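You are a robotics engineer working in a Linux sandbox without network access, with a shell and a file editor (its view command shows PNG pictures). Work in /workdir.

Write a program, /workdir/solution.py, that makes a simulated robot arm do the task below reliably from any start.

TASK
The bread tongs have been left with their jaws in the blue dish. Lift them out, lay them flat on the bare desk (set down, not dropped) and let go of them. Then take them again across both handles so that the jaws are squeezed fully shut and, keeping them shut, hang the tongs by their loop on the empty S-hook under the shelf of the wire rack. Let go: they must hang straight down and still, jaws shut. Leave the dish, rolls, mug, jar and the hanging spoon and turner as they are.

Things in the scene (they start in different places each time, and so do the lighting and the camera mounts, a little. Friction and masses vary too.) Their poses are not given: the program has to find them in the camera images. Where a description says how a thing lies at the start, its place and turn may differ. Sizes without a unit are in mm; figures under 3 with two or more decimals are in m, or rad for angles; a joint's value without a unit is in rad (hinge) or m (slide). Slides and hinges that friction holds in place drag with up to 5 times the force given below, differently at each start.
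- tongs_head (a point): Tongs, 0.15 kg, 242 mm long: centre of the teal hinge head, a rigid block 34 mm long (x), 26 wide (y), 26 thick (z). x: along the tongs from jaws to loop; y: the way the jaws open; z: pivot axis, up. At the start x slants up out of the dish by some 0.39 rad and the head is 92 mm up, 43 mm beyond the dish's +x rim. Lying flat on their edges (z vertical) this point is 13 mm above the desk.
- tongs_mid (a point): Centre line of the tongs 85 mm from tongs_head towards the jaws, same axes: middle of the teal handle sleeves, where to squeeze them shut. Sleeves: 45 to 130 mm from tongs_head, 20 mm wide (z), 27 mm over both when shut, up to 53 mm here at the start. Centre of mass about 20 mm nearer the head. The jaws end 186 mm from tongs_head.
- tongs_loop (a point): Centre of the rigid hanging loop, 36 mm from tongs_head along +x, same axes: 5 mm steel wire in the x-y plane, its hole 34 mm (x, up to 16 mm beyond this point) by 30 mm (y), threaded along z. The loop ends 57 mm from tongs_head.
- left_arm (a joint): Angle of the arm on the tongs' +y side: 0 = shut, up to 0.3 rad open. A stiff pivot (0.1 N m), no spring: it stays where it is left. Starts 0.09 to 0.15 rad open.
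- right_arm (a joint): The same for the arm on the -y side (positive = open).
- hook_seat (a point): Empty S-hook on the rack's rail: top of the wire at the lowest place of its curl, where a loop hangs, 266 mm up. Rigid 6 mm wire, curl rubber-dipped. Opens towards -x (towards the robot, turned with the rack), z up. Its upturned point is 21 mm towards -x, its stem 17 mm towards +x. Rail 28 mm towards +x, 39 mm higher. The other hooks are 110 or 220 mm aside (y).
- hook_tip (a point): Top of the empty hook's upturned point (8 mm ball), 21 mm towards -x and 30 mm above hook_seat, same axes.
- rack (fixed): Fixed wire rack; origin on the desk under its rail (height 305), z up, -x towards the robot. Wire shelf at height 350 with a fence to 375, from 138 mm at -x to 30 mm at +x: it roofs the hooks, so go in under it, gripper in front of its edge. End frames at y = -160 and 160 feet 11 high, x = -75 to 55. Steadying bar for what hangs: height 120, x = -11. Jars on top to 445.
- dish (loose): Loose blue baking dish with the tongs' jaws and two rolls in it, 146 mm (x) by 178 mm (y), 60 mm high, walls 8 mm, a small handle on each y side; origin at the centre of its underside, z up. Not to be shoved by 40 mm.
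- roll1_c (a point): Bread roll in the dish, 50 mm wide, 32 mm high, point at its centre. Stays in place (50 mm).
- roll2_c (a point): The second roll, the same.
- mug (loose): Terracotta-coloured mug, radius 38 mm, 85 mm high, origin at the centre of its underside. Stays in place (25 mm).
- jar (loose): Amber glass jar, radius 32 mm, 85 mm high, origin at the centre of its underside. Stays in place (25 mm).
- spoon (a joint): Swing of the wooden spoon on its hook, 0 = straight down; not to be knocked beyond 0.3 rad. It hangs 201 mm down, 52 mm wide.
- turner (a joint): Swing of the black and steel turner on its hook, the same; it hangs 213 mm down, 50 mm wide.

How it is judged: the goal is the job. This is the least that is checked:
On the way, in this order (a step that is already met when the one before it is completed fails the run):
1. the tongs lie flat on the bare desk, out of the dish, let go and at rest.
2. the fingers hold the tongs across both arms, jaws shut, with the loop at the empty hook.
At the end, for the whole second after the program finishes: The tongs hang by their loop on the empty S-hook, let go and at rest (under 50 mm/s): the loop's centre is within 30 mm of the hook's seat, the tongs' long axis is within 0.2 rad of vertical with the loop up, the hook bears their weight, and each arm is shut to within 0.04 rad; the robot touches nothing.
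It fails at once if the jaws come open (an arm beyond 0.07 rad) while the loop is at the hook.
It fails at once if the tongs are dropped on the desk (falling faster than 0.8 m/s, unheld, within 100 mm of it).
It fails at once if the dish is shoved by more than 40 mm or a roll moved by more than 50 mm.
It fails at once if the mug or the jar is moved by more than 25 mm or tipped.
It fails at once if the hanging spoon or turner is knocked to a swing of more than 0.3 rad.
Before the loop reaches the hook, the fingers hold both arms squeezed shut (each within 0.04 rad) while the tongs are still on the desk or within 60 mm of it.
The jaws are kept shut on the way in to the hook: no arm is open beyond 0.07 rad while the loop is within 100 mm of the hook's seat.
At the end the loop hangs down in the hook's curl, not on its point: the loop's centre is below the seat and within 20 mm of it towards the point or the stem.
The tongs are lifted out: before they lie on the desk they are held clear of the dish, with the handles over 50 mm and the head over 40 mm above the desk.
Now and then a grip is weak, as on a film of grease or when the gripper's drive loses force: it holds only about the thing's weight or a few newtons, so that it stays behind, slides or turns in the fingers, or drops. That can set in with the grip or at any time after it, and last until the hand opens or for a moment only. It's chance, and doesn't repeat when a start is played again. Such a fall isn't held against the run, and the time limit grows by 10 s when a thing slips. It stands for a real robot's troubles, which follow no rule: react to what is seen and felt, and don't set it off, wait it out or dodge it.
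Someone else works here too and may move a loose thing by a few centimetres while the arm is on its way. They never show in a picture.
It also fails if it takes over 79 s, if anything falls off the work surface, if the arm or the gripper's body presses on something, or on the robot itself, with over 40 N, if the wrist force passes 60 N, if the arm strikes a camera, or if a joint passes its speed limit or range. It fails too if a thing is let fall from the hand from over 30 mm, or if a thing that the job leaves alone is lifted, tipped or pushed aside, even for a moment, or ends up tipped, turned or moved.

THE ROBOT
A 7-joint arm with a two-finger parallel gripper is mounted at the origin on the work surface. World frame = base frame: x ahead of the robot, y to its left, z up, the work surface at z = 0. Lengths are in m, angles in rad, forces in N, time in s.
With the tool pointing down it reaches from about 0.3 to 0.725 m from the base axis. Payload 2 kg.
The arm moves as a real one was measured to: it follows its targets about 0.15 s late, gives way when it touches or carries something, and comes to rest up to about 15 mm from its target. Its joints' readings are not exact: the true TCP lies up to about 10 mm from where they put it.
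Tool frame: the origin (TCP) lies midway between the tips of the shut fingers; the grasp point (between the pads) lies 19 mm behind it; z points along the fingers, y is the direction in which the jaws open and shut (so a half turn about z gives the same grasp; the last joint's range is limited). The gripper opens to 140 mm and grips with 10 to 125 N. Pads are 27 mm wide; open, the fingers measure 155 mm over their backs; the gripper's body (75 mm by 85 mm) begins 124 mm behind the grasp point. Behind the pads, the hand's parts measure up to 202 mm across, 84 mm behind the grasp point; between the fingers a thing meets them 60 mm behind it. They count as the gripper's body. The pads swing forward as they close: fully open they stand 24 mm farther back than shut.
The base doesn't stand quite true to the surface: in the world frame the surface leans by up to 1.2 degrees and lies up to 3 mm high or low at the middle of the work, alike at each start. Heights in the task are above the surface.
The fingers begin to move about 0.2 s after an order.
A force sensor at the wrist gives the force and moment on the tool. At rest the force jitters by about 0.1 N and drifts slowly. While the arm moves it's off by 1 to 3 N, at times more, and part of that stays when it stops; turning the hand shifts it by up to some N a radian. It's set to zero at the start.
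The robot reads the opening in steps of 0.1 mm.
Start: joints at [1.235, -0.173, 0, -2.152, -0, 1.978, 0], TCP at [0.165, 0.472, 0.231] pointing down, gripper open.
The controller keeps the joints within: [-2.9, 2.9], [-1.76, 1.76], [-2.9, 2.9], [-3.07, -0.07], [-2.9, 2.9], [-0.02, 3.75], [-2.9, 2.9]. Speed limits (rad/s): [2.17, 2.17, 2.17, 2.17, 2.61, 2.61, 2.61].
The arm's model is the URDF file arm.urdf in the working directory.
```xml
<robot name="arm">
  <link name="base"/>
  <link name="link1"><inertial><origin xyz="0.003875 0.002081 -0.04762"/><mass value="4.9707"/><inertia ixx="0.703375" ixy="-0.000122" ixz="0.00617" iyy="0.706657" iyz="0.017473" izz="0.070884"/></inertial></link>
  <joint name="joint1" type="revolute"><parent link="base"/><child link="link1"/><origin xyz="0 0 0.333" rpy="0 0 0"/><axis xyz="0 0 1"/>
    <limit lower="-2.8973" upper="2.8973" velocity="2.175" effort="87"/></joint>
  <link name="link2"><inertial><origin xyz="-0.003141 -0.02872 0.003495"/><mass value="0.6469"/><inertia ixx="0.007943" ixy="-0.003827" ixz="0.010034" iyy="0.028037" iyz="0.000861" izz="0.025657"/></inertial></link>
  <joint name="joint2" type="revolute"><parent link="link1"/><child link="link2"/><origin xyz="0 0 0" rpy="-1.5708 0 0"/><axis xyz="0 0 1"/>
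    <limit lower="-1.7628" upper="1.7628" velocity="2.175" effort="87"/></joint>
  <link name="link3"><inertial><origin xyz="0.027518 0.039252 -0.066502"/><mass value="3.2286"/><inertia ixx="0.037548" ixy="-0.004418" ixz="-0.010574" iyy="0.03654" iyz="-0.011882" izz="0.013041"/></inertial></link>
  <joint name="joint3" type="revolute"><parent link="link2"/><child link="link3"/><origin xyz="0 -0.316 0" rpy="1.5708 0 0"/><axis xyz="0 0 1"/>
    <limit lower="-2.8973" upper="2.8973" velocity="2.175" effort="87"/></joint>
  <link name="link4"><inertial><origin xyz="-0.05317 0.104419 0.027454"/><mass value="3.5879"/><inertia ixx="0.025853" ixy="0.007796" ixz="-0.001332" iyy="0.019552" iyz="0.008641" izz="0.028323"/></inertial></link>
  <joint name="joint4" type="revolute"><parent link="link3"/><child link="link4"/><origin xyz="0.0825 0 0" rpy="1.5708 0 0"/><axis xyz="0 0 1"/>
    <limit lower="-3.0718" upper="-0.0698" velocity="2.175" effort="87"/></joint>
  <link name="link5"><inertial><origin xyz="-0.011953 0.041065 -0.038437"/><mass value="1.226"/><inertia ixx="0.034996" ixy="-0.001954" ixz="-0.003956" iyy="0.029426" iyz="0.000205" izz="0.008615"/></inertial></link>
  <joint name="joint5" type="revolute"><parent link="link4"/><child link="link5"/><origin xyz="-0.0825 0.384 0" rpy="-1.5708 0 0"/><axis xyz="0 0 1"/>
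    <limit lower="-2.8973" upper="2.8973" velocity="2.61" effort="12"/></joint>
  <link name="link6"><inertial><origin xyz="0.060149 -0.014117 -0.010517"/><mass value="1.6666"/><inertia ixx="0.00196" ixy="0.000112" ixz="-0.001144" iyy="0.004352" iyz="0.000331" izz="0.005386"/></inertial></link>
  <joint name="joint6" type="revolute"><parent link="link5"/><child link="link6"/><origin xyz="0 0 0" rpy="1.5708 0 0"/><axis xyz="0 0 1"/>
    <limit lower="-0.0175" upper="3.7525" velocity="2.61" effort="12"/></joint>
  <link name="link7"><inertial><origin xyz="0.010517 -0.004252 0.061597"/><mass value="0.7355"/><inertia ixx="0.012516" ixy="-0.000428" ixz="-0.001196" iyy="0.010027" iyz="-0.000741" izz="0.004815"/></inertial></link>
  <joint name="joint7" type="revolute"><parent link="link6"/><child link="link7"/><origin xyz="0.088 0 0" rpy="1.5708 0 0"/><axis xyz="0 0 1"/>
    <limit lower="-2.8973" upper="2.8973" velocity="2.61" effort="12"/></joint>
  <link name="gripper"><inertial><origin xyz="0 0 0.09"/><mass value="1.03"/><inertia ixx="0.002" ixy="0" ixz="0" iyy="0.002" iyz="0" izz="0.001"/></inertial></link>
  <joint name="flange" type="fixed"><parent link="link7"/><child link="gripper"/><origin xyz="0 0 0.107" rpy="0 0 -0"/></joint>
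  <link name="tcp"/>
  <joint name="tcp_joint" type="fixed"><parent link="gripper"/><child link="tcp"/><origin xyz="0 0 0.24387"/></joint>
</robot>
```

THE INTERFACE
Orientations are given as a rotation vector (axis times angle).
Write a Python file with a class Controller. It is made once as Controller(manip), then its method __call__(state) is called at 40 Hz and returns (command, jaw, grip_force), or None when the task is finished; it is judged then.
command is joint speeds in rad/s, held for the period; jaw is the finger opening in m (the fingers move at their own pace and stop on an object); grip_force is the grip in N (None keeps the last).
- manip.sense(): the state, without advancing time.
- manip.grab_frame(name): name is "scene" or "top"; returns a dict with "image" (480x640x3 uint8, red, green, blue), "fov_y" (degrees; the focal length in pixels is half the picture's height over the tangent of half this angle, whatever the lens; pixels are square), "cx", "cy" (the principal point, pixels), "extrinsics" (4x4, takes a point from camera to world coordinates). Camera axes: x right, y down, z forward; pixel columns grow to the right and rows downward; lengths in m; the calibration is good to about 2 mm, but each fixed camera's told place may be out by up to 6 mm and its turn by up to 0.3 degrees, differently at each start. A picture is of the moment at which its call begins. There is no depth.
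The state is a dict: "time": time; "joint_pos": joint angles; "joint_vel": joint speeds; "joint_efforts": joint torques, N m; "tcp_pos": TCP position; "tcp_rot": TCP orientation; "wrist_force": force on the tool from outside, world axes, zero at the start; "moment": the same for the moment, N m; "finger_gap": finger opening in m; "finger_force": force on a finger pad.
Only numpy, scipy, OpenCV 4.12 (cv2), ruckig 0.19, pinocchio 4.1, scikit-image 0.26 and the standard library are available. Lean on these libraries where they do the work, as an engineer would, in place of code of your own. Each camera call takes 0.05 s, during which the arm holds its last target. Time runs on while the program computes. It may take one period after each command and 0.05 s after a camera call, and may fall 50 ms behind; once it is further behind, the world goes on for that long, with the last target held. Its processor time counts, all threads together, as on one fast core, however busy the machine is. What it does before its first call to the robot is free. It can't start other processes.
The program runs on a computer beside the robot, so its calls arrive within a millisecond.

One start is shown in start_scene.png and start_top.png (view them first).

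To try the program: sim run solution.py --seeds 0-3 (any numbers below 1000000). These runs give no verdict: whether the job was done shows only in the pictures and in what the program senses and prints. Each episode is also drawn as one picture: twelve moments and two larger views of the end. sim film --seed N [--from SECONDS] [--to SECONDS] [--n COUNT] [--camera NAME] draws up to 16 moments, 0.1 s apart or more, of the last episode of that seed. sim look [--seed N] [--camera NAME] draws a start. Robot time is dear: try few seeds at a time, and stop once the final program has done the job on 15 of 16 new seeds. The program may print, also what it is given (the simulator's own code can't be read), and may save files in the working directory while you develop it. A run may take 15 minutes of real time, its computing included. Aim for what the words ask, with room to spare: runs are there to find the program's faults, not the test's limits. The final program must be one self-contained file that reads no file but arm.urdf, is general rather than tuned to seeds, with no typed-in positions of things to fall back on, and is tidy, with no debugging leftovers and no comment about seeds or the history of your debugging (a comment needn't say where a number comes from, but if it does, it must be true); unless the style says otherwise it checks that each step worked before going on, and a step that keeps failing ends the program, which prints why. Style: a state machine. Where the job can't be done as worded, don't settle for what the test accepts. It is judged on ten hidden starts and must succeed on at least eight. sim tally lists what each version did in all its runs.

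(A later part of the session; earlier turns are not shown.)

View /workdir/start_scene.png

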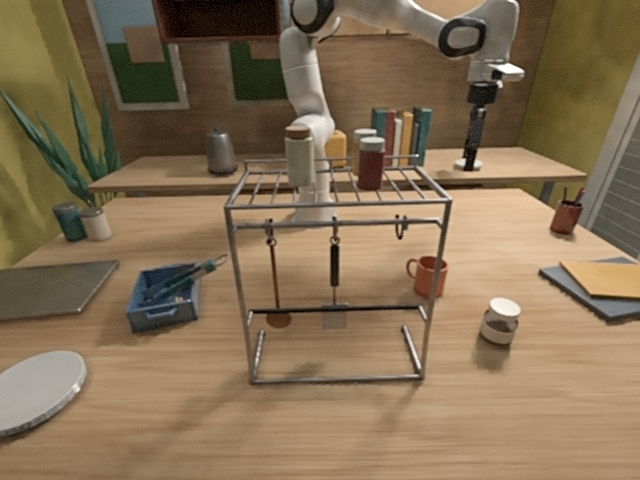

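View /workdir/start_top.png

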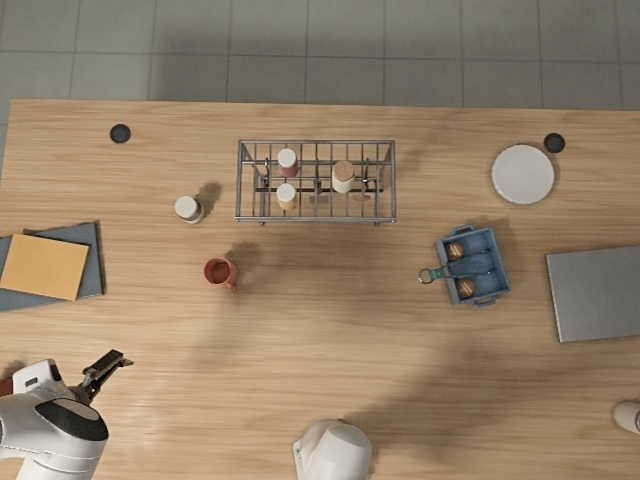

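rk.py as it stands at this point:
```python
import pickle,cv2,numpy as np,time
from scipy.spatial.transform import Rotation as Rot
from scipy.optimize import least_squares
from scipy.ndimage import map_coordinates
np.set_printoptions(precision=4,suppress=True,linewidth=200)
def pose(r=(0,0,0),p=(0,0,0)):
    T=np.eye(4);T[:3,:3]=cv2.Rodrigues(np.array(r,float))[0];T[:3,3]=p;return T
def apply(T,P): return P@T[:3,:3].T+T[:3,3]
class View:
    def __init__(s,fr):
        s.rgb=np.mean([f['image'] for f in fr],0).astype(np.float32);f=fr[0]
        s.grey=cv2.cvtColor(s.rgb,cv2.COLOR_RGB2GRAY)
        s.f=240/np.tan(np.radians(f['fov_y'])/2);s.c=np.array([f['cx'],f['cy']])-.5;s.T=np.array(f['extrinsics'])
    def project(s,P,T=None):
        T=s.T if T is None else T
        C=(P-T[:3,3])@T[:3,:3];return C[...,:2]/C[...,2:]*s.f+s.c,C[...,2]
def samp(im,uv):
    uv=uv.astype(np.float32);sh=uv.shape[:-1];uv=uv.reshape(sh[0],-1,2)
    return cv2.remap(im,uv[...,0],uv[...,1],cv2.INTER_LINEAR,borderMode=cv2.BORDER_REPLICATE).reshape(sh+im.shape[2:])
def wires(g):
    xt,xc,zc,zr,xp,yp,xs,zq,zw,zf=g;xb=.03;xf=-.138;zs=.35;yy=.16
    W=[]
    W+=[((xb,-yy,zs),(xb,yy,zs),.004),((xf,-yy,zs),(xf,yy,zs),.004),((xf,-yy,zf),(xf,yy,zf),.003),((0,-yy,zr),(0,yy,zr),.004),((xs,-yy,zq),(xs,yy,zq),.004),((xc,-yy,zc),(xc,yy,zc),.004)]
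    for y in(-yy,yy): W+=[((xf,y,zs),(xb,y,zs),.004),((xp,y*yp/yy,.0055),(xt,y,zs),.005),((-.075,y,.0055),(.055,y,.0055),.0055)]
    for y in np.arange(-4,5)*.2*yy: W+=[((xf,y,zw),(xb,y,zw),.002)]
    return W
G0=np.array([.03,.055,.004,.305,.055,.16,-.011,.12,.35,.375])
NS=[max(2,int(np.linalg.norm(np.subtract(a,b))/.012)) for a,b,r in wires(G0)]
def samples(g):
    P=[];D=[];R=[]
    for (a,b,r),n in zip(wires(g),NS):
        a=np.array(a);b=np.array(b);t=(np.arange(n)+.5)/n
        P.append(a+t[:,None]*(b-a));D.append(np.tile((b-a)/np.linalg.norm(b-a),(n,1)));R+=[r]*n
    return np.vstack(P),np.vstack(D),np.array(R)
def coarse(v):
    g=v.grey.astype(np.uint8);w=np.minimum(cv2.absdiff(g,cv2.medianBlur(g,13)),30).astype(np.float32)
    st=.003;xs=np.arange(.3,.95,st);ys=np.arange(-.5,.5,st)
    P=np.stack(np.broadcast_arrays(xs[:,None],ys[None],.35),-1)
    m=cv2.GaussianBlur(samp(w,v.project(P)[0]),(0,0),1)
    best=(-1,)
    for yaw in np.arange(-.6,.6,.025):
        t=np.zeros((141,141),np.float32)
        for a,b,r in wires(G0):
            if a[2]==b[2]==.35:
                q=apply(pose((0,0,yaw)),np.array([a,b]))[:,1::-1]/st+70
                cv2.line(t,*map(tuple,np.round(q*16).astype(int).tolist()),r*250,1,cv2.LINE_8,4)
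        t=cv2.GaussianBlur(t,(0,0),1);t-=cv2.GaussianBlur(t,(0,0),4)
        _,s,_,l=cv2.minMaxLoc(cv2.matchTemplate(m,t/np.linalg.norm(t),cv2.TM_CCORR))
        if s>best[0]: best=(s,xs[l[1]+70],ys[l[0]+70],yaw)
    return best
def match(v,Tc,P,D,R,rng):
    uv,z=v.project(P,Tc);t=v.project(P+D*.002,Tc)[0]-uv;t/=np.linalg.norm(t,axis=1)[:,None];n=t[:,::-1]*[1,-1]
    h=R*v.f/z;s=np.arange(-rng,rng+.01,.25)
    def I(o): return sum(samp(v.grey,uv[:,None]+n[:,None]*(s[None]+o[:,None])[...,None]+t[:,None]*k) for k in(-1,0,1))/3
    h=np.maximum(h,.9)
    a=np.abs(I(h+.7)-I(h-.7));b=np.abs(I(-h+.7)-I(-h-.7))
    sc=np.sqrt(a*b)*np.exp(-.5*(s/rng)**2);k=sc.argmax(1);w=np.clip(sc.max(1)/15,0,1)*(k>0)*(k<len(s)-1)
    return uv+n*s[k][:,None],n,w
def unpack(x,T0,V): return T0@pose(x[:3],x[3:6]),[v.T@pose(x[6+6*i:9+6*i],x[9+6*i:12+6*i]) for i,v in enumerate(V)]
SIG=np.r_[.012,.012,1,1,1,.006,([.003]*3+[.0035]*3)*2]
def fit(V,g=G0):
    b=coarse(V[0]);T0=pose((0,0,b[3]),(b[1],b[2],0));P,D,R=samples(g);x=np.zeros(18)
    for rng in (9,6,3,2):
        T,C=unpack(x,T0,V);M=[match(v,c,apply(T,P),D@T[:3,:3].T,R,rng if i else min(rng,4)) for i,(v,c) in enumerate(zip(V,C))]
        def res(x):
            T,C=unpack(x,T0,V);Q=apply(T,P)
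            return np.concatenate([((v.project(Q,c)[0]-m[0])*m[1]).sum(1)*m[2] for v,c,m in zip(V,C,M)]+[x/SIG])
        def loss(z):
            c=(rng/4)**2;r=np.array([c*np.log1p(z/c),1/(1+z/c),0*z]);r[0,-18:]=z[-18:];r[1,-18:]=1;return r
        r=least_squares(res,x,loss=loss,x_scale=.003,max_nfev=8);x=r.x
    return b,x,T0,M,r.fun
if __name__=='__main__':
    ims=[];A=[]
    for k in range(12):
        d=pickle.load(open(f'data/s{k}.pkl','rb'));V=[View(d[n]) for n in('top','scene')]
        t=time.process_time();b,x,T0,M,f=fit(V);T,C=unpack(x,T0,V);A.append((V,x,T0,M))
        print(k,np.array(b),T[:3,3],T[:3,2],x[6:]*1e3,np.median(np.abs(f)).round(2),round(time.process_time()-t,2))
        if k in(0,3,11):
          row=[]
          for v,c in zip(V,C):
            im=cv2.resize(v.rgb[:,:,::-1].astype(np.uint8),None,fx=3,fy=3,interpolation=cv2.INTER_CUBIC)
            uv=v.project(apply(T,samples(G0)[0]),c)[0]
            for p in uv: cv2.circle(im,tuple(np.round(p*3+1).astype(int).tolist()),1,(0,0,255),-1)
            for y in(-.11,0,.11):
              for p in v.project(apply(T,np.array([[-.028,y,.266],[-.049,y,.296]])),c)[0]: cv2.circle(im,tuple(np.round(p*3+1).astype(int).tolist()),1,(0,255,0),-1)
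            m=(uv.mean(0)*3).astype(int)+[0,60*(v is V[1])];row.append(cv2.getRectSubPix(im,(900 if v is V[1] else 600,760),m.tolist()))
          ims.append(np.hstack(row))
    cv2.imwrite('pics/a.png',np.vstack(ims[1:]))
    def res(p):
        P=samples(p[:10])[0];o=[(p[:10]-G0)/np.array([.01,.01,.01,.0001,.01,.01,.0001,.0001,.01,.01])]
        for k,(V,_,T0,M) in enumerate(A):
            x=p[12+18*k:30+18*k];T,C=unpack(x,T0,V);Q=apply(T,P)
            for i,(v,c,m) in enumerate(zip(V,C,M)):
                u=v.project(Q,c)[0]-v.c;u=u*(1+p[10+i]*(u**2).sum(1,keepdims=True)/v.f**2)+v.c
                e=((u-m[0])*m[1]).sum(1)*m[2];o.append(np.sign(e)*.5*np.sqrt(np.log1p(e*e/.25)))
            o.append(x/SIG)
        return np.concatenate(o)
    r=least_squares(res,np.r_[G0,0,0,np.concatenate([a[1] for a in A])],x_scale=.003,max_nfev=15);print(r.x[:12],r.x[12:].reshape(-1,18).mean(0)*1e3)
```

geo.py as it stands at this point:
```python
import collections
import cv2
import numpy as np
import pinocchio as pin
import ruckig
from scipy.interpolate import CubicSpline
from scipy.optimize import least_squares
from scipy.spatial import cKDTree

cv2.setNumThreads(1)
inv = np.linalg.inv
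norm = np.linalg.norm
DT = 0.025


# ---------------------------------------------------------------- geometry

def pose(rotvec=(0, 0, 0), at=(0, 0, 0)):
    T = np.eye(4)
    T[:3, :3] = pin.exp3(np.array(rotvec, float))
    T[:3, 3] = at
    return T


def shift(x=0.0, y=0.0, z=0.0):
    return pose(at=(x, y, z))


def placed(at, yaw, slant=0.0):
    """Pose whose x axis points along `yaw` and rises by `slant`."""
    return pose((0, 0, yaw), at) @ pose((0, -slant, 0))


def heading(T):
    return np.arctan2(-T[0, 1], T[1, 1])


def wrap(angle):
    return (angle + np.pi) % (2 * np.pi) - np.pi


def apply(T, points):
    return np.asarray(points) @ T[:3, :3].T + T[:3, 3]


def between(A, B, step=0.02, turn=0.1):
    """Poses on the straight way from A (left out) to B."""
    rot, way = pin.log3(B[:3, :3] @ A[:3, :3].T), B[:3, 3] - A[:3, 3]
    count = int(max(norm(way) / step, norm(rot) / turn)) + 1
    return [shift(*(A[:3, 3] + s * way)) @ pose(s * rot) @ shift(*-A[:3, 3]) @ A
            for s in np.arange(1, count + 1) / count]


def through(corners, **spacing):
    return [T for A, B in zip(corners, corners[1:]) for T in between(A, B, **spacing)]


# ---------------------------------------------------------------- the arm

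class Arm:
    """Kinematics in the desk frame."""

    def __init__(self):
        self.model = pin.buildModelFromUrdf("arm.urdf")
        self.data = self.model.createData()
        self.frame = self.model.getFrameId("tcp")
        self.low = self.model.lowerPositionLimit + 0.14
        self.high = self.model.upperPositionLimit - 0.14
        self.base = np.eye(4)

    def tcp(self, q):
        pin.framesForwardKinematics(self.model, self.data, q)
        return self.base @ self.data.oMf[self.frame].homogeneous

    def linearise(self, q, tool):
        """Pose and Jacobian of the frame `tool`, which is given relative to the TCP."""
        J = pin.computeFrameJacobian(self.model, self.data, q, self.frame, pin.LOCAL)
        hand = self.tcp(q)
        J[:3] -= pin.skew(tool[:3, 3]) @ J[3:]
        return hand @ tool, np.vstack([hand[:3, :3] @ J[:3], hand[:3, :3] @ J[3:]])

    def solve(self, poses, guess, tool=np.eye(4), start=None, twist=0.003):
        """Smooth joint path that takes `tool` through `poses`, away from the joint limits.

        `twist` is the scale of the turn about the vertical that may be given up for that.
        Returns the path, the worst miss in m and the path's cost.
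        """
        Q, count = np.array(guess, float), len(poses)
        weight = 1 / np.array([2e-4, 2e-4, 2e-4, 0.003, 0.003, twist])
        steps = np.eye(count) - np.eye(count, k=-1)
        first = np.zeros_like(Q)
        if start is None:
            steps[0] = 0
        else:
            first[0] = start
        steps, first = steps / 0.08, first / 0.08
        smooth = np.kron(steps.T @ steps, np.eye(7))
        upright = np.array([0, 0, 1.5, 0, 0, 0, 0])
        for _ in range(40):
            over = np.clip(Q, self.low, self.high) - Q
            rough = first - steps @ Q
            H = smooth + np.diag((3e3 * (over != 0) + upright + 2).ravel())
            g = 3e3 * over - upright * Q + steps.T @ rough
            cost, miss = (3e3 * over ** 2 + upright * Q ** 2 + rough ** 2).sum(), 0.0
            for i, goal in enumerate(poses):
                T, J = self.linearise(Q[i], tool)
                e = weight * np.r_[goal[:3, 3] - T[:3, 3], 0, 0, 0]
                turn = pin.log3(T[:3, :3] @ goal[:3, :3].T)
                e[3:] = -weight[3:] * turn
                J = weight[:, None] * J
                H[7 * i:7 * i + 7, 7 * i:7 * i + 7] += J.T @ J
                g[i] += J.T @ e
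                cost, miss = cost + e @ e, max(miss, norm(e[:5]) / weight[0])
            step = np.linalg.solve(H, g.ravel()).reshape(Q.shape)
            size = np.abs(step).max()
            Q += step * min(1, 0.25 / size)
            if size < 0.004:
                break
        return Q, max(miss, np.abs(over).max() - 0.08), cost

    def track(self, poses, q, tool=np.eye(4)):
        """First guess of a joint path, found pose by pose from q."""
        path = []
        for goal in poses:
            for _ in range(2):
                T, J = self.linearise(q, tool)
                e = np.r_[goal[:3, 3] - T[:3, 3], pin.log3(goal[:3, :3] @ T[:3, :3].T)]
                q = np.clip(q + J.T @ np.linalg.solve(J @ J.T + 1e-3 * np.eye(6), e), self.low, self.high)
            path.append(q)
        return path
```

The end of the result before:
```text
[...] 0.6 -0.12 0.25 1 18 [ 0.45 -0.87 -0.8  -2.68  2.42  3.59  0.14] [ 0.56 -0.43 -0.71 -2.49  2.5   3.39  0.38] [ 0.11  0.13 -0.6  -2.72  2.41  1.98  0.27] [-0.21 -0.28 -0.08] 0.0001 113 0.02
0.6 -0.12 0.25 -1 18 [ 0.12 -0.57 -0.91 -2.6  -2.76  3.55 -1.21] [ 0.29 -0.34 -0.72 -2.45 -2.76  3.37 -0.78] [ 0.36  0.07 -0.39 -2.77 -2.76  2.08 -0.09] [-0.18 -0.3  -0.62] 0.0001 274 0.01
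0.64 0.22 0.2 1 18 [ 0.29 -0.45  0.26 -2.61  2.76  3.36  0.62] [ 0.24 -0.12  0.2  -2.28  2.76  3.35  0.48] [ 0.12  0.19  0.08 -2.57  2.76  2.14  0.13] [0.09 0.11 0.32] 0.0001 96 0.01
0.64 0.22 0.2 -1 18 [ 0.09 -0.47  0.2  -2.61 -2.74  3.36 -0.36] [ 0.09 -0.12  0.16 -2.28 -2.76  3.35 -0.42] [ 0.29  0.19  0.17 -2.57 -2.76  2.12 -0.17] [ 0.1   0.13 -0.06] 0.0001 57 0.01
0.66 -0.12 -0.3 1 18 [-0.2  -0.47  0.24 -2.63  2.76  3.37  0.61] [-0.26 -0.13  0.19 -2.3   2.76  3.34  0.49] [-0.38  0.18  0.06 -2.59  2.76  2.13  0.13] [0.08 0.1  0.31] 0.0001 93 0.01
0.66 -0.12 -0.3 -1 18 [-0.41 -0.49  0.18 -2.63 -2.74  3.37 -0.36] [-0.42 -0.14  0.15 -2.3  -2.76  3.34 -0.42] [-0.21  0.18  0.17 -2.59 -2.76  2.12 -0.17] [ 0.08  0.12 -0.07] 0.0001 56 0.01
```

```bash
cd /workdir; python - <<'E'
s=open('rk.py').read().split("if __name__")[0]
s=s.replace("G0=np.array([.03,.055,.004,.305,.055,.16,-.011,.12,.35,.375])","G0=np.array([.03,.055,.003,.305,.051,.16,-.011,.12,.35,.374])")
s=s.replace("def pose(r=(0,0,0),p=(0,0,0)):","def pose_(r=(0,0,0),p=(0,0,0)):")
open('rk0.py','w').write(s)
E
cat > exp_tail.py <<'E'
import os
class Controller:
    def __init__(s,m):
        s.m=m;s.A=Arm();s.st=m.sense();s.qt=s.st['joint_pos'].copy();s.qd=s.qt.copy();s.hist=collections.deque([s.qd]*7,7);s.bias=np.zeros(7)
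        s.jaw=.09;s.force=60;s.log=[];s.shots={};s.g=s.main();s.tag='';s.ki=0
    def __call__(s,st):
        s.st=st
        try: next(s.g)
        except StopIteration:
            pickle.dump((s.log,s.shots,s.meta),open(f'log/e{len(os.listdir("log"))}.pkl','wb'));return None
        s.hist.append(s.qd)
        s.bias+=s.ki*DT*(s.hist[0]-st['joint_pos'])
        v=(s.qd+s.bias-s.qt)/DT;s.qt=s.qt+v*DT
        s.log.append(dict(st,qd=s.qd,qt=s.qt,tag=s.tag))
        return v,s.jaw,s.force
    def wait(s,t):
        for _ in range(int(t/DT)): yield
    def settle(s,t=.9):
        yield from s.wait(.3)
        e=s.A.tcp(s.st['joint_pos'])[:3,3]-s.A.tcp(s.qd)[:3,3];s.ki=4
        yield from s.wait(t);s.ki=0
        print(s.tag,round(s.st['time'],1),'err',e*1e3,(s.A.tcp(s.st['joint_pos'])[:3,3]-s.A.tcp(s.qd)[:3,3])*1e3,'F',s.st['wrist_force'],s.st['moment'],s.st['finger_gap'],s.st['finger_force'])
    def follow(s,Q,speed=.4,guard=None):
        Q=np.vstack([s.qd,Q]);P=np.array([s.A.tcp(q)[:3,3] for q in Q])
        d=np.maximum(np.abs(np.diff(Q,axis=0)).max(1)/min(1.4,speed*6),norm(np.diff(P,axis=0),axis=1)/speed)+1e-6
        u=np.r_[0,np.cumsum(d)];sp=CubicSpline(u,Q)
        i=ruckig.InputParameter(1);i.target_position=[u[-1]];i.max_velocity=[1];i.max_acceleration=[min(1/speed,8)];i.max_jerk=[min(6/speed,60)];tr=ruckig.Trajectory(1);ruckig.Ruckig(1).calculate(i,tr)
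        for t in np.arange(DT,tr.duration+DT,DT):
            if guard and guard(): return True
            s.qd=sp(tr.at_time(min(t,tr.duration))[0][0]);yield
    def move(s,*T,**k):
        P=through([s.A.tcp(s.qd),*T]);Q,miss,_=s.A.solve(P,s.A.track(P,s.qd),start=s.qd)
        if miss>.002: print('miss',miss)
        return (yield from s.follow(Q,**k))
    def shot(s,name,n=1):
        fr={c:[s.m.grab_frame(c) for _ in range(n)] for c in('top','scene')};s.shots[name]=(fr,s.A.tcp(s.st['joint_pos']),s.st);return fr
    def touch(s,F=5):
        f0=s.st['wrist_force'][2]
        yield from s.move(shift(z=-.04)@s.A.tcp(s.qd),speed=.02,guard=lambda:s.st['wrist_force'][2]-f0>F)
        print('touch',s.A.tcp(s.st['joint_pos'])[:3,3]*1e3,s.A.tcp(s.qd)[2,3]*1e3)
    def main(s):
        fr=s.shot('start',2);V=[View(fr[c]) for c in('top','scene')];b,x,T0,M,f=fit(V);R,C=unpack(x,T0,V)
        D=R@pose((0,0,-heading(R)));D=D@shift(*apply(inv(D),[0,0,0])[:2]);s.A.base=inv(D);R=inv(D)@R
        for v,c in zip(V,C): v.T=inv(D)@c
        s.meta=dict(D=D,R=R,C=[v.T for v in V]);v=V[0]
        xs=np.arange(.2,.7,.001);ys=np.arange(-.55,-.1,.001)
        def rect(h): return samp(v.rgb,v.project(np.stack(np.broadcast_arrays(xs[:,None],ys[None],h),-1))[0])
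        r,g,b=cv2.split(rect(.06));c=max(cv2.findContours(cv2.morphologyEx((b>r+8).astype(np.uint8),cv2.MORPH_OPEN,np.ones((3,3))),0,2)[0],key=cv2.contourArea)
        m=np.zeros(r.shape,np.uint8);cv2.fillPoly(m,[c],1);m=cv2.morphologyEx(m,cv2.MORPH_OPEN,np.ones((5,5)))
        r,g,b=cv2.split(cv2.GaussianBlur(rect(.1),(0,0),6));t=np.minimum((g-r)*.6/(r+g+b),(g-b)/(r+g+b)+.04);j,i=cv2.minMaxLoc(t*(cv2.blur((b>r+8)*1.,(61,61))<.35))[3]
        head=np.array([xs[i],ys[j],.092]);cm=np.argwhere(m).mean(0)*.001+[xs[0],ys[0]];yaw=np.arctan2(*(head[:2]-cm)[::-1]);print('head',head,yaw,R[:3,3])
        flip=pose((0,np.pi,0));G1=shift(-.005,0,-.007)@flip;T=placed(head,yaw,.39)@G1
        s.tag='go';yield from s.move(placed((.33,.1,.22),2.5)@flip,placed((.33,-.15,.2),yaw)@flip,T@shift(z=-.07));yield from s.settle();s.shot('hover1')
        s.tag='down';yield from s.move(T,speed=.15);yield from s.settle();s.shot('open1');s.jaw=0;s.tag='close';yield from s.wait(1.2);s.shot('grip1');yield from s.settle(.1)
        s.tag='lift';yield from s.move(shift(z=.1)@T,speed=.2);yield from s.settle(.3);s.shot('lift1')
        L=placed((.35,-.02,.013),1.57)
        s.tag='carry';yield from s.move(shift(z=.12)@L@G1,shift(z=.02)@L@G1);yield from s.settle();s.shot('prelay')
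        s.tag='lay';yield from s.touch();s.qd=s.hist[0];s.jaw=.08;yield from s.wait(.8);s.tag='up'
        G2=shift(-.072,0,-.005)@pose((0,np.radians(10),0))@flip
        yield from s.move(shift(z=.1)@L@G1,shift(0,.15,.18)@L@G1);yield from s.wait(.3);s.shot('laid')
        yield from s.move(shift(z=.08)@L@G2);yield from s.wait(.3);s.shot('hover2');s.jaw=.075
        yield from s.move(shift(z=.02)@L@G2);yield from s.settle(.3);s.tag='touch2';yield from s.touch()
        yield from s.move(shift(z=.006)@s.A.tcp(s.st['joint_pos']));yield from s.settle();s.tag='close2';s.jaw=0;yield from s.wait(1.2);yield from s.settle(.1);s.shot('grip2')
        s.tag='lift2';yield from s.move(shift(z=.2)@L@G2);yield from s.settle(.3);s.shot('lift2')
        tool=inv(G2)@shift(.036);sc=[]
        for y in(-.11,0,.11):
            P=apply(R,[[-.028,y+d,z] for d in(-.015,0,.015) for z in np.arange(.16,.23,.005)]);I=samp(V[1].grey,V[1].project(P)[0]).reshape(3,-1);sc.append(np.median(np.minimum(I[0],I[2])/I[1]))
        print(sc);H=R@shift(-.028,(np.argmin(sc)-1)*.11,.266);s.meta.update(H=H,G1=G1,G2=G2,L=L)
        def LL(dx,dz,b): return H@placed((dx,0,dz),0,np.radians(90-b))
        P=[LL(-.13,.03,35)];P+=through(P+[LL(-.02,.03,35),LL(-.005,0,20),LL(0,-.015,2),LL(-.06,0,2)])
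        Q=min((s.A.solve(P,[[np.arctan2(H[1,3],H[0,3]),-.3,0,-2.6,2.3*k,2.3+np.arccos(T[2,0]),.5*k] for T in P],tool,twist=.15) for k in(1,-1)),key=lambda r:r[2])[0];print(Q[0])
        s.tag='transit';yield from s.follow(np.linspace(s.qd,Q[0],20)[1:]);yield from s.settle();s.shot('pre0')
        for n,a in enumerate([(-.13,-.01,35),(-.13,-.01,15),(-.09,0,15),(-.06,.03,35)]):
            P=through([s.A.tcp(s.qd)@tool,LL(*a)]);s.tag=f'pre{n+1}';yield from s.follow(s.A.solve(P,[s.qd]*len(P),tool,s.qd,.15)[0],.15);yield from s.settle();s.shot(s.tag)
E
cat rk0.py geo.py exp_tail.py | sed 's/precision=4/precision=3/' > exp.py; sim run exp.py --seeds 0-1
```

```text
seed 0: stopped at 29.16 s: the force at the wrist passed 60 N (29.16 s, 0.3 s of it while the program computed)
  peaks (forces smoothed over 0.04 s; joint_speed as a share of its limit): {'wrist_N': 60.47, 'joint_speed': 0.7}
  printed:
    head [ 0.392 -0.239  0.092] 1.5655696481977286 [0.669 0.068 0.   ]
    go 4.4 err [-0.019 -7.939 -6.78 ] [-0.138  0.621  1.811] F [ 0.022 -3.398 -1.157] [-0.853  0.062 -0.026] 0.09 0.0
    down 6.5 err [-6.25   5.131  4.181] [0.746 0.217 0.64 ] F [-0.22  -3.402 -0.666] [-0.841  0.074 -0.017] 0.09 0.0
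    close 8.2 err [0.655 0.55  1.19 ] [0.657 0.551 1.194] F [-0.233 -3.195 -0.003] [-0.589  0.109 -0.065] 0.023375 48.391475559737955
    lift 9.6 err [10.578  2.207 -1.779] [ 4.488  2.689 -2.092] F [ 0.828 -3.436 -2.067] [-0.9    0.165 -0.006] 0.023375 53.454312076337374
    carry 12.3 err [-6.546  5.116 -1.595] [-0.289 -2.031  0.56 ] F [-0.571 -3.361 -1.427] [ 0.103  0.049 -0.038] 0.023375 53.39512865745746
    touch [348.152 -27.683   6.75 ] -1.9157694833649657
    up 19.2 err [-2.083  2.205  1.932] [-0.246  1.487  3.139] F [-0.537 -3.76   0.616] [ 0.365  0.06  -0.053] 0.075 0.0
    touch [348.851 -92.667  -1.753] -8.414432031028547
    touch2 22.8 err [ 5.308 -1.305 -1.642] [-0.522  0.037  0.88 ] F [-0.066 -3.641  0.34 ] [ 0.385 -0.006 -0.038] 0.075 0.0
    close2 24.3 err [-1.528  0.403  1.758] [-1.52   0.4    1.765] F [-0.025 -3.86   0.585] [ 0.332 -0.059 -0.028] 0.023875 59.76084701156651
    lift2 26.1 err [-6.364  5.861 -2.389] [-4.023  5.04  -1.146] F [-0.751 -4.043 -0.863] [ 0.445  0.07  -0.044] 0.023875 59.59172447401215
    [np.float32(2.8445911), np.float32(0.9836335), np.float32(1.4102923)]
    [-0.318 -0.604  0.465 -2.639 -2.683  3.449 -0.21 ]
seed 1: stopped at 28.88 s: the force at the wrist passed 60 N (28.88 s, 0.26 s of it while the program computed)
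  peaks (forces smoothed over 0.04 s; joint_speed as a share of its limit): {'wrist_N': 61.91, 'joint_speed': 1.02}
  printed:
    head [ 0.438 -0.317  0.092] 1.6568299297016 [ 0.652  0.039 -0.   ]
    go 4.6 err [-1.167 -6.487 -4.947] [ 0.433 -0.097 -1.052] F [-1.715  1.394 -0.161] [-0.734 -0.023 -0.033] 0.09 0.0
    down 6.7 err [-2.279  3.071  1.662] [-1.035  1.631  1.178] F [-1.673  1.289  0.197] [-0.709 -0.018 -0.034] 0.09 0.0
    close 8.4 err [-1.188  0.041  1.132] [-1.189  0.042  1.129] F [-1.53   0.722  2.456] [-0.821 -0.031 -0.022] 0.0235 65.37322016796679
    lift 9.9 err [ 6.676 -1.986 -3.998] [ 3.679  1.429 -2.886] F [-1.774  1.251 -1.538] [-0.8    0.055 -0.013] 0.0235 64.94138968835614
    carry 12.9 err [-4.548  8.56  -0.896] [-0.266 -1.358  0.705] F [-2.031  2.229 -1.404] [ 0.236  0.036 -0.026] 0.0235 64.92900624529284
    touch [348.557 -26.473   4.768] -4.415944191187177
    up 19.9 err [-1.688  1.481  2.65 ] [-0.024  1.167  3.683] F [-2.011  1.904 -0.345] [ 0.517  0.054 -0.064] 0.075 0.0
    touch [348.777 -92.297   2.282] -4.4144778202690595
    touch2 23.2 err [ 5.095 -1.335 -1.712] [-0.524  0.462  0.763] F [-1.324  2.518  0.067] [ 0.53  -0.015 -0.054] 0.075 0.0
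    close2 24.8 err [-1.344  0.045  1.761] [-1.328  0.045  1.767] F [-1.403  1.941  0.445] [ 0.412 -0.085 -0.039] 0.0235 59.926124420017004
    lift2 26.5 err [-6.462  5.584 -2.605] [-4.056  5.095 -1.269] F [-2.234  2.432 -2.234] [ 0.566  0.055 -0.064] 0.0235 59.69845002691727
    [np.float32(1.178168), np.float32(2.5834768), np.float32(0.9804931)]
    [-0.036 -0.618  0.224 -2.702 -2.74   3.436 -0.312]
seed 0 drawn, picture: /workdir/pics/film_14_0.png
seed 1 drawn, picture: /workdir/pics/film_14_1.png
2 run
```

View /workdir/pics/film_14_0.png

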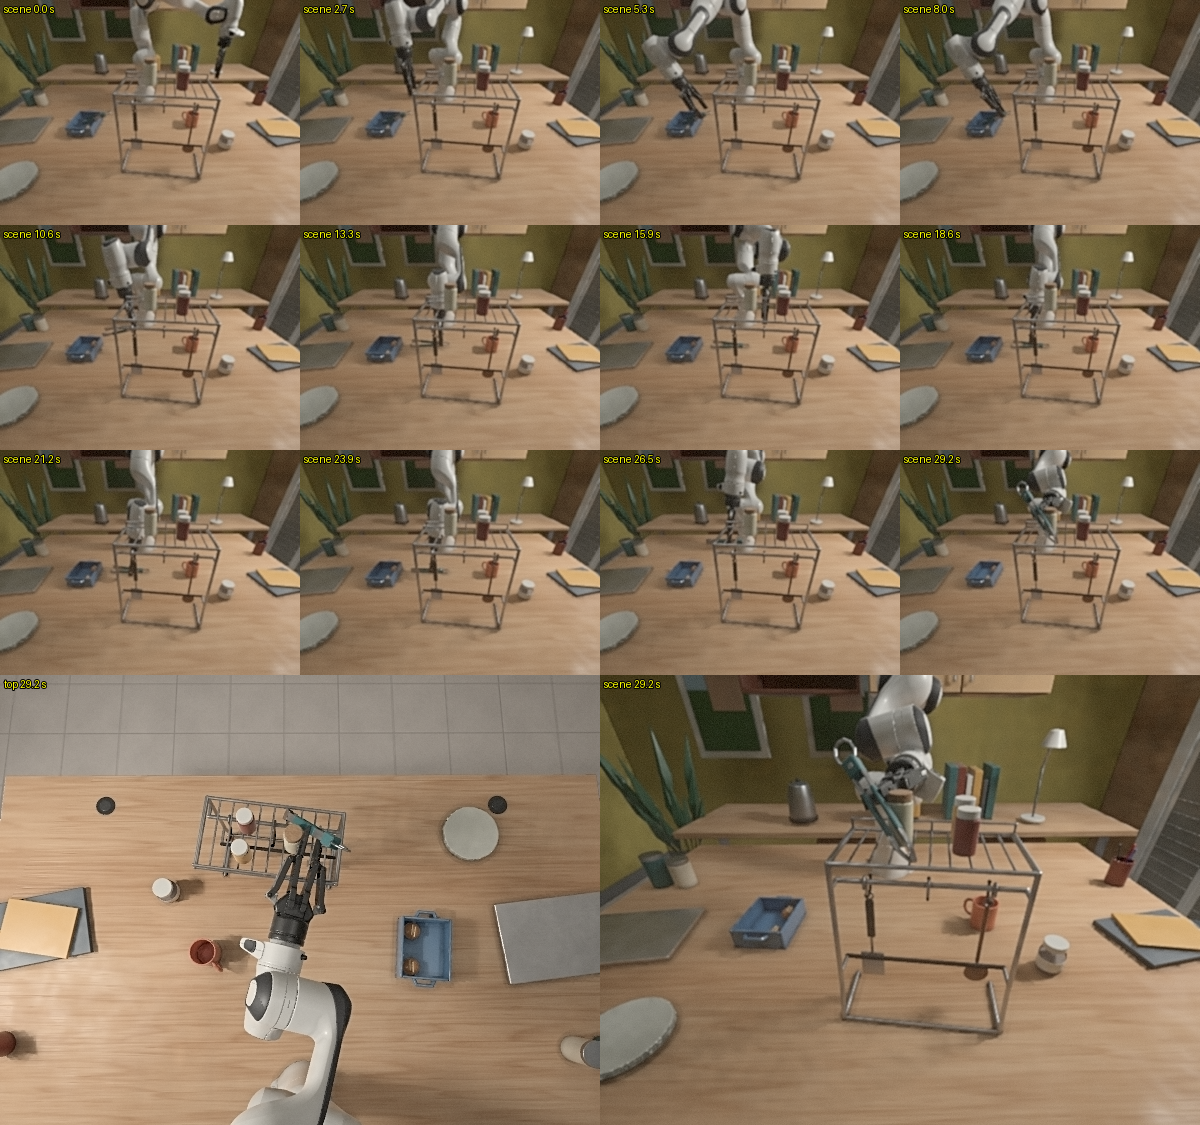

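```bash
cd /workdir; cat >> geo.py <<'E'

    def spheres(self, Q, hand):
        """Centres of the wrist's spheres and of `hand` (given in the TCP frame) along a path."""
        frames = []
        for q in Q:
            tcp = self.tcp(q)
            frames.append([self.base @ self.data.oMi[j].homogeneous for j in (5, 6, 7)] + [tcp])
        link = np.r_[WRIST_LINKS, np.full(len(hand), 3)]
        balls = np.vstack([WRIST, hand])
        F = np.array(frames)[:, link]
        return np.einsum("nsij,sj->nsi", F[..., :3, :3], balls[:, :3]) + F[..., :3, 3], balls[:, 3]

    def clearances(self, Q, hand, boxes, floor=True):
        """Distance of each sphere at each knot from the nearest box, or from the desk."""
        centres, radii = self.spheres(Q, hand)
        gaps = box_distance(centres, boxes)
        if floor:
            gaps = np.minimum(gaps, centres[..., 2])
        return gaps - radii, centres

    def route(self, q0, q1, hand, boxes, via=(), margin=0.045):
        """Joint path from q0 to q1 that keeps clear of the boxes, and its least clearance."""
        count = int(np.clip(np.abs(q1 - q0).max() / 0.25, 8, 16))
        ends = np.array([self.tcp(q0)[:3, 3], *via, self.tcp(q1)[:3, 3]])
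        run = np.r_[0, np.cumsum(norm(np.diff(ends, axis=0), axis=1) + 1e-3)]
        line = np.stack([np.interp(np.linspace(0, run[-1], count + 2), run, c) for c in ends.T], 1)[1:-1]
        wanted = np.minimum(margin, self.clearances([q0, q1], hand, boxes)[0].min(0))

        def local(Q, push):
            gaps, centres = self.clearances(Q, hand, boxes)
            return np.hstack([(centres[:, len(WRIST)] - line) / 0.06, push * np.maximum(wanted - gaps, 0),
                              (Q - np.clip(Q, self.low, self.high)) / 0.02])

        first = np.diff(np.eye(count + 2), axis=0) / 0.3
        smooth = np.vstack([first, np.diff(first, axis=0) * 3])

        def residuals(x, push):
            Q = x.reshape(-1, 7)
            return np.r_[local(Q, push).ravel(), (smooth @ np.vstack([q0, Q, q1])).ravel()]

        def jacobian(x, push):
            Q = x.reshape(-1, 7)
            here = local(Q, push)
            blocks = np.stack([(local(Q + 1e-4 * e, push) - here) / 1e-4 for e in np.eye(7)], -1)
            return np.vstack([block_diag(*blocks), np.kron(smooth[:, 1:-1], np.eye(7))])

        x = np.linspace(q0, q1, count + 2)[1:-1].ravel()
        for push in (0, 150):
            x = least_squares(residuals, x, jacobian, args=(push,), max_nfev=12, ftol=1e-2).x
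        path = CubicSpline(np.arange(count + 2), np.vstack([q0, x.reshape(-1, 7), q1]))
        Q = path(np.arange(1, 2 * count + 3) / 2)
        return Q, self.clearances(Q, hand, boxes)[0].min()
E
python - <<'E'
s=open('/workdir/geo.py').read()
s=s.replace("from scipy.optimize","from scipy.linalg import block_diag\nfrom scipy.optimize").replace("from scipy.spatial import cKDTree\n","")
s=s.replace("# ---------------------------------------------------------------- the arm\n",'''def box(T, low, high):
    """An obstacle: the corners `low` and `high` are given in the frame T."""
    low, high = np.array(low), np.array(high)
    return inv(T @ shift(*(low + high) / 2)), (high - low) / 2


def box_distance(points, boxes):
    """Signed distance of each point from the nearest box."""
    frames, halves = map(np.array, zip(*boxes))
    local = (points @ frames[:, :3, :3].reshape(-1, 3).T).reshape(*points.shape[:-1], -1, 3)
    out = np.abs(local + frames[:, :3, 3]) - halves
    return (norm(np.maximum(out, 0), axis=-1) + np.minimum(out.max(-1), 0)).min(-1)


# ---------------------------------------------------------------- the arm

# Spheres (x, y, z, radius) round the wrist, in the frames of links 5 (0), 6 (1) and 7 (2).
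WRIST = np.array([[0, 0.04, 0, 0.07], [0, 0.05, -0.1, 0.06], [0.088, 0.02, 0, 0.06],
                  [0, 0, 0.07, 0.05], [0.045, 0.045, 0.08, 0.032]])
WRIST_LINKS = [0, 0, 1, 2, 2]


def hand_spheres(opening):
    """Spheres round the gripper in the TCP frame; the first lies at the grasp point."""
    fingers = [[0, side * y, z, r] for side in (-1, 1) for y, z, r in
               ((opening / 2 + 0.004, -0.018, 0.016), (opening / 2 + 0.008, -0.05, 0.018),
                (0.04 + opening / 3.5, -0.09, 0.022), (0.035, -0.13, 0.03))]
    return np.array([[0, 0, -0.019, 0.01], [0, 0, -0.175, 0.044], [0, 0, -0.22, 0.044]] + fingers)

''')
open('/workdir/geo.py','w').write(s)
E
cat > k2.py <<'E'
from geo import *
import time
np.set_printoptions(precision=2,suppress=True,linewidth=200)
A=Arm()
G=shift(-.072,0,-.005)@pose((0,np.radians(10),0))@pose((0,np.pi,0))
tool=inv(G)@shift(.036)
hand=np.vstack([hand_spheres(.027),np.c_[apply(inv(G),[[x,0,0] for x in(.038,0,-.04,-.12,-.168)]),[.021]*5]])
for x,y,yaw in ((.6,0,0),(.7,0,0),(.6,0,.15),(.66,.22,-.25),(.6,-.12,.25),(.64,.22,.2),(.66,-.12,-.3)):
  for s in (1,-1):
    H=pose((0,0,yaw),(x,y,.266));R=H@shift(.028,-np.clip(y,-.11,.11),-.266)
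    B=[box(R,(-.142,-.165,.346),(.034,.165,.445)),box(R,(-.055,-.165,0),(.06,.165,.35)),box(np.eye(4),(-.1,-.08,0),(.07,.08,.41)),box(shift(.38,.24),(-.05,-.05,0),(.05,.05,.085)),box(shift(.42,-.36),(-.1,-.08,0),(.1,.08,.06))]
    def L(dx,dz,b): return H@placed((dx,0,dz),0,np.radians(90-b))
    P=[L(-.13,.0,35)];P+=through(P+[L(-.04,.04,35),L(-.02,.03,35),L(-.005,0,20),L(0,-.015,2),L(-.06,0,2)])
    g=[[np.arctan2(y,x),-.3,0,-2.6,2.3*s,2.3+np.arccos(T[2,0]),.5*s] for T in P]
    Q,miss,c=A.solve(P,g,tool,twist=.15)
    if c>130: continue
    T0=[placed((.35,-.02,.15),1.57)@G];q0=A.solve(T0,[[0,-.3,0,-2.6,0,2.3,1.5]])[0][0]
    t=time.process_time();W,cl=A.route(q0,Q[0],hand,B);t=time.process_time()-t
    TT=np.array([A.tcp(q)[:3,3] for q in W])
    print(x,y,yaw,s,round(c),'clear',round(cl,3),A.clearances(Q,hand,B[:1]+B[2:])[0].min().round(3),TT.min(0),TT.max(0),np.abs(np.diff(W,axis=0)).max(1).sum().round(1),round(t,2))
    if (x,yaw)==(.6,0): print(np.c_[W,TT][::3])
E
OMP_NUM_THREADS=1 python k2.py
```

```text
0.6 0 0 1 79 clear 0.024 0.017 [ 0.35 -0.09  0.13] [ 0.47 -0.    0.17] 2.9 0.06
[[-0.15 -0.56 -0.03 -2.76 -0.12  2.23  1.53  0.35 -0.09  0.14]
 [-0.23 -0.57 -0.1  -2.82  0.18  2.33  1.37  0.36 -0.07  0.13]
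 [-0.27 -0.57 -0.13 -2.88  0.5   2.43  1.22  0.39 -0.06  0.13]
 [-0.25 -0.54 -0.14 -2.93  0.85  2.55  1.07  0.42 -0.04  0.13]
 [-0.17 -0.51 -0.1  -2.93  1.24  2.7   0.93  0.45 -0.04  0.13]
 [-0.05 -0.5  -0.05 -2.93  1.66  2.88  0.79  0.47 -0.03  0.14]
 [ 0.05 -0.55 -0.01 -2.93  2.08  3.06  0.66  0.45 -0.03  0.14]
 [ 0.12 -0.64  0.01 -2.91  2.49  3.23  0.54  0.43 -0.02  0.16]]
0.6 0 0 -1 79 clear 0.024 0.017 [ 0.35 -0.09  0.1 ] [0.49 0.01 0.17] 2.6 0.05
[[-0.08 -0.54  0.03 -2.75 -0.3   2.21  1.46  0.35 -0.09  0.14]
 [ 0.   -0.47  0.12 -2.79 -0.57  2.26  1.11  0.37 -0.09  0.13]
 [ 0.04 -0.39  0.17 -2.81 -0.87  2.33  0.78  0.4  -0.09  0.12]
 [ 0.02 -0.31  0.17 -2.85 -1.21  2.45  0.47  0.43 -0.08  0.1 ]
 [-0.04 -0.31  0.14 -2.86 -1.61  2.65  0.2   0.47 -0.05  0.1 ]
 [-0.1  -0.39  0.09 -2.86 -2.02  2.89 -0.04  0.48 -0.02  0.12]
 [-0.14 -0.53  0.03 -2.87 -2.4   3.13 -0.26  0.46  0.    0.15]
 [-0.13 -0.71 -0.01 -2.88 -2.76  3.35 -0.46  0.41  0.    0.17]]
0.7 0 0 1 62 clear 0.052 0.017 [ 0.35 -0.08  0.13] [ 0.51 -0.    0.17] 2.9 0.03
0.7 0 0 -1 62 clear 0.044 0.017 [ 0.36 -0.09  0.13] [0.51 0.   0.17] 2.5 0.04
0.6 0 0.15 1 67 clear 0.027 0.017 [ 0.35 -0.09  0.13] [ 0.47 -0.02  0.17] 2.8 0.05
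0.6 0 0.15 -1 121 clear 0.026 0.017 [ 0.35 -0.09  0.1 ] [ 0.49 -0.02  0.17] 2.7 0.06
0.66 0.22 -0.25 -1 54 clear -0.007 -0.007 [ 0.35 -0.08  0.13] [0.48 0.27 0.17] 2.6 0.04
0.6 -0.12 0.25 1 115 clear 0.044 0.017 [ 0.35 -0.16  0.13] [ 0.45 -0.09  0.17] 2.5 0.07
0.64 0.22 0.2 1 97 clear 0.015 0.015 [ 0.35 -0.08  0.13] [0.47 0.18 0.17] 2.9 0.05
0.64 0.22 0.2 -1 57 clear 0.005 0.01 [ 0.36 -0.09  0.12] [0.49 0.18 0.19] 2.4 0.05
0.66 -0.12 -0.3 1 94 clear 0.051 0.017 [ 0.35 -0.09  0.13] [ 0.48 -0.07  0.17] 2.9 0.04
0.66 -0.12 -0.3 -1 57 clear 0.044 0.017 [ 0.35 -0.1   0.13] [ 0.49 -0.06  0.17] 2.5 0.07
```

```bash
cd /workdir; python - <<'E'
s=open('exp_tail.py').read()
s=s.replace("yield from s.follow(np.linspace(s.qd,Q[0],20)[1:])","hand=np.vstack([hand_spheres(.027),np.c_[apply(inv(G2),[[x,0,0] for x in(.038,0,-.04,-.12,-.168)]),[.021]*5]]);B=[box(R,(-.142,-.165,.346),(.034,.165,.445)),box(R,(-.055,-.165,0),(.06,.165,.35)),box(np.eye(4),(-.1,-.08,0),(.07,.08,.41)),box(shift(.38,.26),(-.1,-.08,0),(.1,.08,.085))];W,cl=s.A.route(s.qd,Q[0],hand,B);print(cl);yield from s.follow(W)")
s=s.replace("[(-.13,-.01,35),(-.13,-.01,15),(-.09,0,15),(-.06,.03,35)]","[(-.13,.04,45),(-.10,-.01,35),(-.09,0,15),(-.05,.045,35)]")
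open('exp_tail.py','w').write(s)
E
cat rk0.py geo.py exp_tail.py | sed 's/precision=4/precision=3/' > exp.py; sim run exp.py --seeds 2-4
```

```text
seed 2: ran (40.48 s, 0.25 s of it while the program computed)
  peaks (forces smoothed over 0.04 s; joint_speed as a share of its limit): {'wrist_N': 11.93, 'joint_speed': 0.73}
  printed:
    head [ 0.394 -0.326  0.092] 1.6061823765127696 [0.679 0.083 0.   ]
    go 4.5 err [-1.155 -6.819 -5.351] [-0.254  0.665 -0.471] F [-0.936  0.657  0.377] [-0.761  0.019 -0.   ] 0.09 0.0
    down 6.6 err [-3.14   2.652  1.137] [-0.619  1.74   1.195] F [-0.866 -0.487 -0.337] [-0.739  0.018  0.006] 0.09 0.0
    close 8.3 err [-0.482  1.724  1.379] [-0.495  1.728  1.366] F [-1.473  0.999  3.636] [-0.03   0.096  0.015] 0.0235 57.76912958943285
    lift 9.8 err [ 9.41  -1.202 -4.05 ] [ 5.365  1.756 -3.058] F [-0.499 -0.252 -1.925] [-0.798  0.087  0.018] 0.0235 57.74616010650789
    carry 12.7 err [-5.821  6.117 -1.313] [-0.218 -2.219  0.627] F [-1.011 -0.506 -0.962] [0.218 0.032 0.014] 0.0235 57.77108721140394
    touch [348.19  -28.012   6.378] -2.415661638827691
    up 19.6 err [-1.906  2.116  2.149] [-0.174  1.38   3.285] F [-1.273  0.015 -0.038] [0.511 0.04  0.004] 0.075 0.0
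    touch [348.858 -92.688  -0.127] -6.914293608975389
    touch2 23.1 err [ 5.138 -1.23  -1.648] [-0.653 -0.094  0.588] F [-1.112  0.176  0.081] [ 0.51  -0.019 -0.009] 0.075 0.0
    close2 24.6 err [-1.25   0.397  1.82 ] [-1.236  0.401  1.827] F [-0.831  0.167  0.94 ] [ 0.527 -0.067 -0.012] 0.023625 59.5147384246593
    lift2 26.4 err [-6.585  5.835 -2.477] [-4.199  5.102 -1.18 ] F [-1.354  0.099 -1.642] [ 0.58   0.049 -0.004] 0.023625 59.30148627674498
    [np.float32(2.9385014), np.float32(0.9908703), np.float32(2.241797)]
    [-0.086 -0.526  0.132 -2.645 -2.755  3.404 -0.381]
    0.029592100643998847
    transit 30.3 err [19.227  3.009  9.882] [-3.473 -0.654 -1.007] F [-0.784  0.368 -1.309] [-0.108  1.802  0.002] 0.023625 59.33847264783253
    pre1 32.2 err [-1.203 -3.44   3.328] [-0.266  1.013 -4.239] F [-0.764  0.732 -1.673] [-0.189  1.426  0.014] 0.023625 59.32310886493724
    pre2 34.3 err [-6.426 -0.057 -7.31 ] [-0.171 -0.11   4.279] F [-0.203  0.538 -1.241] [-0.014  1.781 -0.006] 0.023625 59.34432786607431
    pre3 36.6 err [-1.922 -7.547  6.191] [ 1.511  4.238 -1.057] F [-0.37   0.341 -1.717] [0.166 2.392 0.023] 0.023625 59.38155214296785
    pre4 39.1 err [ 9.039 -6.18  -2.148] [-0.095  0.243 -0.293] F [-0.754  0.653 -1.61 ] [-0.133  1.812 -0.005] 0.023625 59.34065033470688
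seed 3: ran (40.32 s, 0.27 s of it while the program computed)
  peaks (forces smoothed over 0.04 s; joint_speed as a share of its limit): {'wrist_N': 14.83, 'joint_speed': 0.74}
  printed:
    head [ 0.499 -0.256  0.092] 1.4242562435856552 [0.633 0.044 0.   ]
    go 4.5 err [-0.331 -6.994 -5.634] [-1.18   1.327  0.76 ] F [-1.    -0.54  -0.544] [-0.72   0.159  0.014] 0.09 0.0
    down 6.6 err [-2.523  4.123  0.246] [-1.285  1.079  1.093] F [-0.491 -0.397 -0.033] [-0.69   0.176  0.   ] 0.09 0.0
    close 8.3 err [-0.648 -0.444  1.397] [-0.642 -0.445  1.405] F [-0.464 -1.552 -0.16 ] [-0.886  0.179  0.003] 0.02475 36.67359596583992
    lift 9.8 err [ 7.983  0.203 -2.02 ] [ 4.233  2.679 -1.552] F [-0.459 -0.393 -1.841] [-0.798  0.263  0.014] 0.022875 66.8474253755113
    carry 12.6 err [-3.21   5.71   2.934] [ 1.31  -0.623 -0.869] F [-0.685  0.228  2.409] [-0.16   0.215 -0.082] 0.022875 67.23916298418771
    touch [350.497 -26.983   9.972] -1.4158519178432771
    up 19.5 err [-4.699  2.088 -3.069] [-1.275  0.857 -0.904] F [-0.266 -1.194 -0.671] [ 0.49   0.038 -0.037] 0.075 0.0
    touch [349.178 -92.764  -0.316] -7.414284942408946
    touch2 23.0 err [ 5.239 -1.308 -1.342] [-0.393 -0.356  0.741] F [ 0.073 -0.941 -0.319] [ 0.519  0.005 -0.004] 0.075 0.0
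    close2 24.5 err [-1.022  0.38   1.961] [-1.029  0.383  1.954] F [-0.322 -0.704  0.08 ] [ 0.516 -0.063 -0.007] 0.023625 59.462209939956665
    lift2 26.3 err [-6.784  5.808 -2.304] [-4.505  4.689 -1.052] F [-0.333 -0.365 -2.13 ] [ 0.585  0.086 -0.028] 0.023625 59.22446608543396
    [np.float32(0.9985931), np.float32(3.158075), np.float32(4.2584476)]
    [ 0.155 -0.706 -0.225 -2.754  2.746  3.465  0.281]
    0.029433457091854066
    transit 30.2 err [16.858  2.285  6.241] [-2.391 -0.585  0.351] F [-0.583 -0.307 -1.897] [ 0.152  1.85  -0.001] 0.023625 59.27105784416199
    pre1 32.1 err [-0.689  4.646  2.04 ] [ 1.476  3.146 -2.983] F [-0.59   0.047 -1.846] [0.24  1.471 0.003] 0.023625 59.253196120262146
    pre2 34.2 err [-6.121 -2.03  -5.921] [0.136 0.797 3.946] F [-0.26  -0.108 -1.999] [0.102 1.875 0.006] 0.023625 59.27176594734192
    pre3 36.5 err [-0.89   4.671  8.036] [ 1.29 -3.05 -1.98] F [-0.583 -0.28  -1.909] [-0.055  2.429 -0.03 ] 0.023625 59.3119740486145
    pre4 38.9 err [ 9.908 -3.666 -0.244] [-1.018  0.698 -0.727] F [-0.474 -0.259 -2.047] [ 0.127  1.836 -0.004] 0.023625 59.26910877227783
seed 4: ran (40.72 s, 0.34 s of it while the program computed)
  peaks (forces smoothed over 0.04 s; joint_speed as a share of its limit): {'wrist_N': 11.94, 'joint_speed': 0.73}
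  printed:
    head [ 0.47  -0.308  0.092] 1.8518778187716753 [0.657 0.1   0.   ]
    go 4.8 err [-0.982 -6.48  -4.765] [ 1.189  0.612 -0.597] F [1.67  1.152 0.403] [-0.7   -0.228 -0.034] 0.09 0.0
    down 6.8 err [-1.077  2.919  2.12 ] [-2.214  0.72   1.314] F [2.062 1.228 0.212] [-0.67  -0.224 -0.046] 0.09 0.0
    close 8.6 err [-1.655  1.261  1.452] [-1.662  1.257  1.449] F [1.241 1.508 1.754] [-0.338  0.002  0.023] 0.025125 50.38952277192948
    lift 10.0 err [ 6.352 -2.622 -4.423] [ 2.815  0.818 -3.207] F [ 0.935  0.942 -1.63 ] [-0.765 -0.164 -0.021] 0.02475 49.85278135165572
    carry 13.1 err [-3.476  8.355  1.101] [ 0.915 -1.19  -0.64 ] F [ 1.44   1.599 -1.35 ] [ 0.273 -0.027 -0.036] 0.02325 54.22322739552328
    touch [349.514 -26.821   7.855] -2.9156187218840492
    up 20.0 err [-2.364  1.345  2.059] [-0.518  1.011  3.218] F [ 1.742  1.538 -0.497] [ 0.555 -0.01  -0.013] 0.075 0.0
    touch [348.959 -92.601  -0.074] -6.914316764322498
    touch2 23.5 err [ 5.108 -1.239 -1.657] [-0.643  0.024  0.574] F [ 1.602  1.473 -0.171] [ 0.57  -0.055 -0.028] 0.075 0.0
    close2 25.0 err [-1.166  0.395  1.909] [-1.166  0.391  1.912] F [1.426 1.526 0.879] [ 0.565 -0.08  -0.017] 0.023625 59.55194988870062
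    lift2 26.8 err [-6.659  5.818 -2.507] [-4.257  5.05  -1.188] F [ 1.351  1.752 -1.549] [ 0.628  0.022 -0.034] 0.023625 59.33533390285447
    [np.float32(2.4150476), np.float32(3.0536754), np.float32(0.72630584)]
    [-0.242 -0.563  0.611 -2.58  -2.59   3.445 -0.247]
    0.017174336868719404
    transit 30.5 err [16.035 12.073 12.684] [-1.071 -1.068  0.731] F [ 1.242  0.364 -1.029] [-0.25   1.744  0.006] 0.023625 59.37323636258952
    pre1 32.4 err [ 1.085 -7.561  3.219] [-0.742  1.819 -4.114] F [ 1.394  0.319 -1.632] [-0.38   1.367 -0.007] 0.023625 59.35548545443453
    pre2 34.5 err [-8.589  6.095 -5.975] [ 0.806 -3.034  3.949] F [ 1.295 -0.166 -0.672] [-0.269  1.745 -0.007] 0.023625 59.375301810214296
    pre3 36.8 err [  1.631 -11.038   6.842] [ 1.905 -0.368 -1.375] F [ 0.795  0.074 -0.997] [-0.24   2.36  -0.013] 0.023625 59.410390527918935
    pre4 39.3 err [9.389 0.285 0.873] [-1.115  0.382 -1.828] F [ 1.423  0.278 -0.966] [-0.379  1.722 -0.025] 0.023625 59.37130992184393
seed 2 drawn, picture: /workdir/pics/film_17_2.png
seed 3 drawn, picture: /workdir/pics/film_17_3.png
seed 4 drawn, picture: /workdir/pics/film_17_4.png
3 run
```

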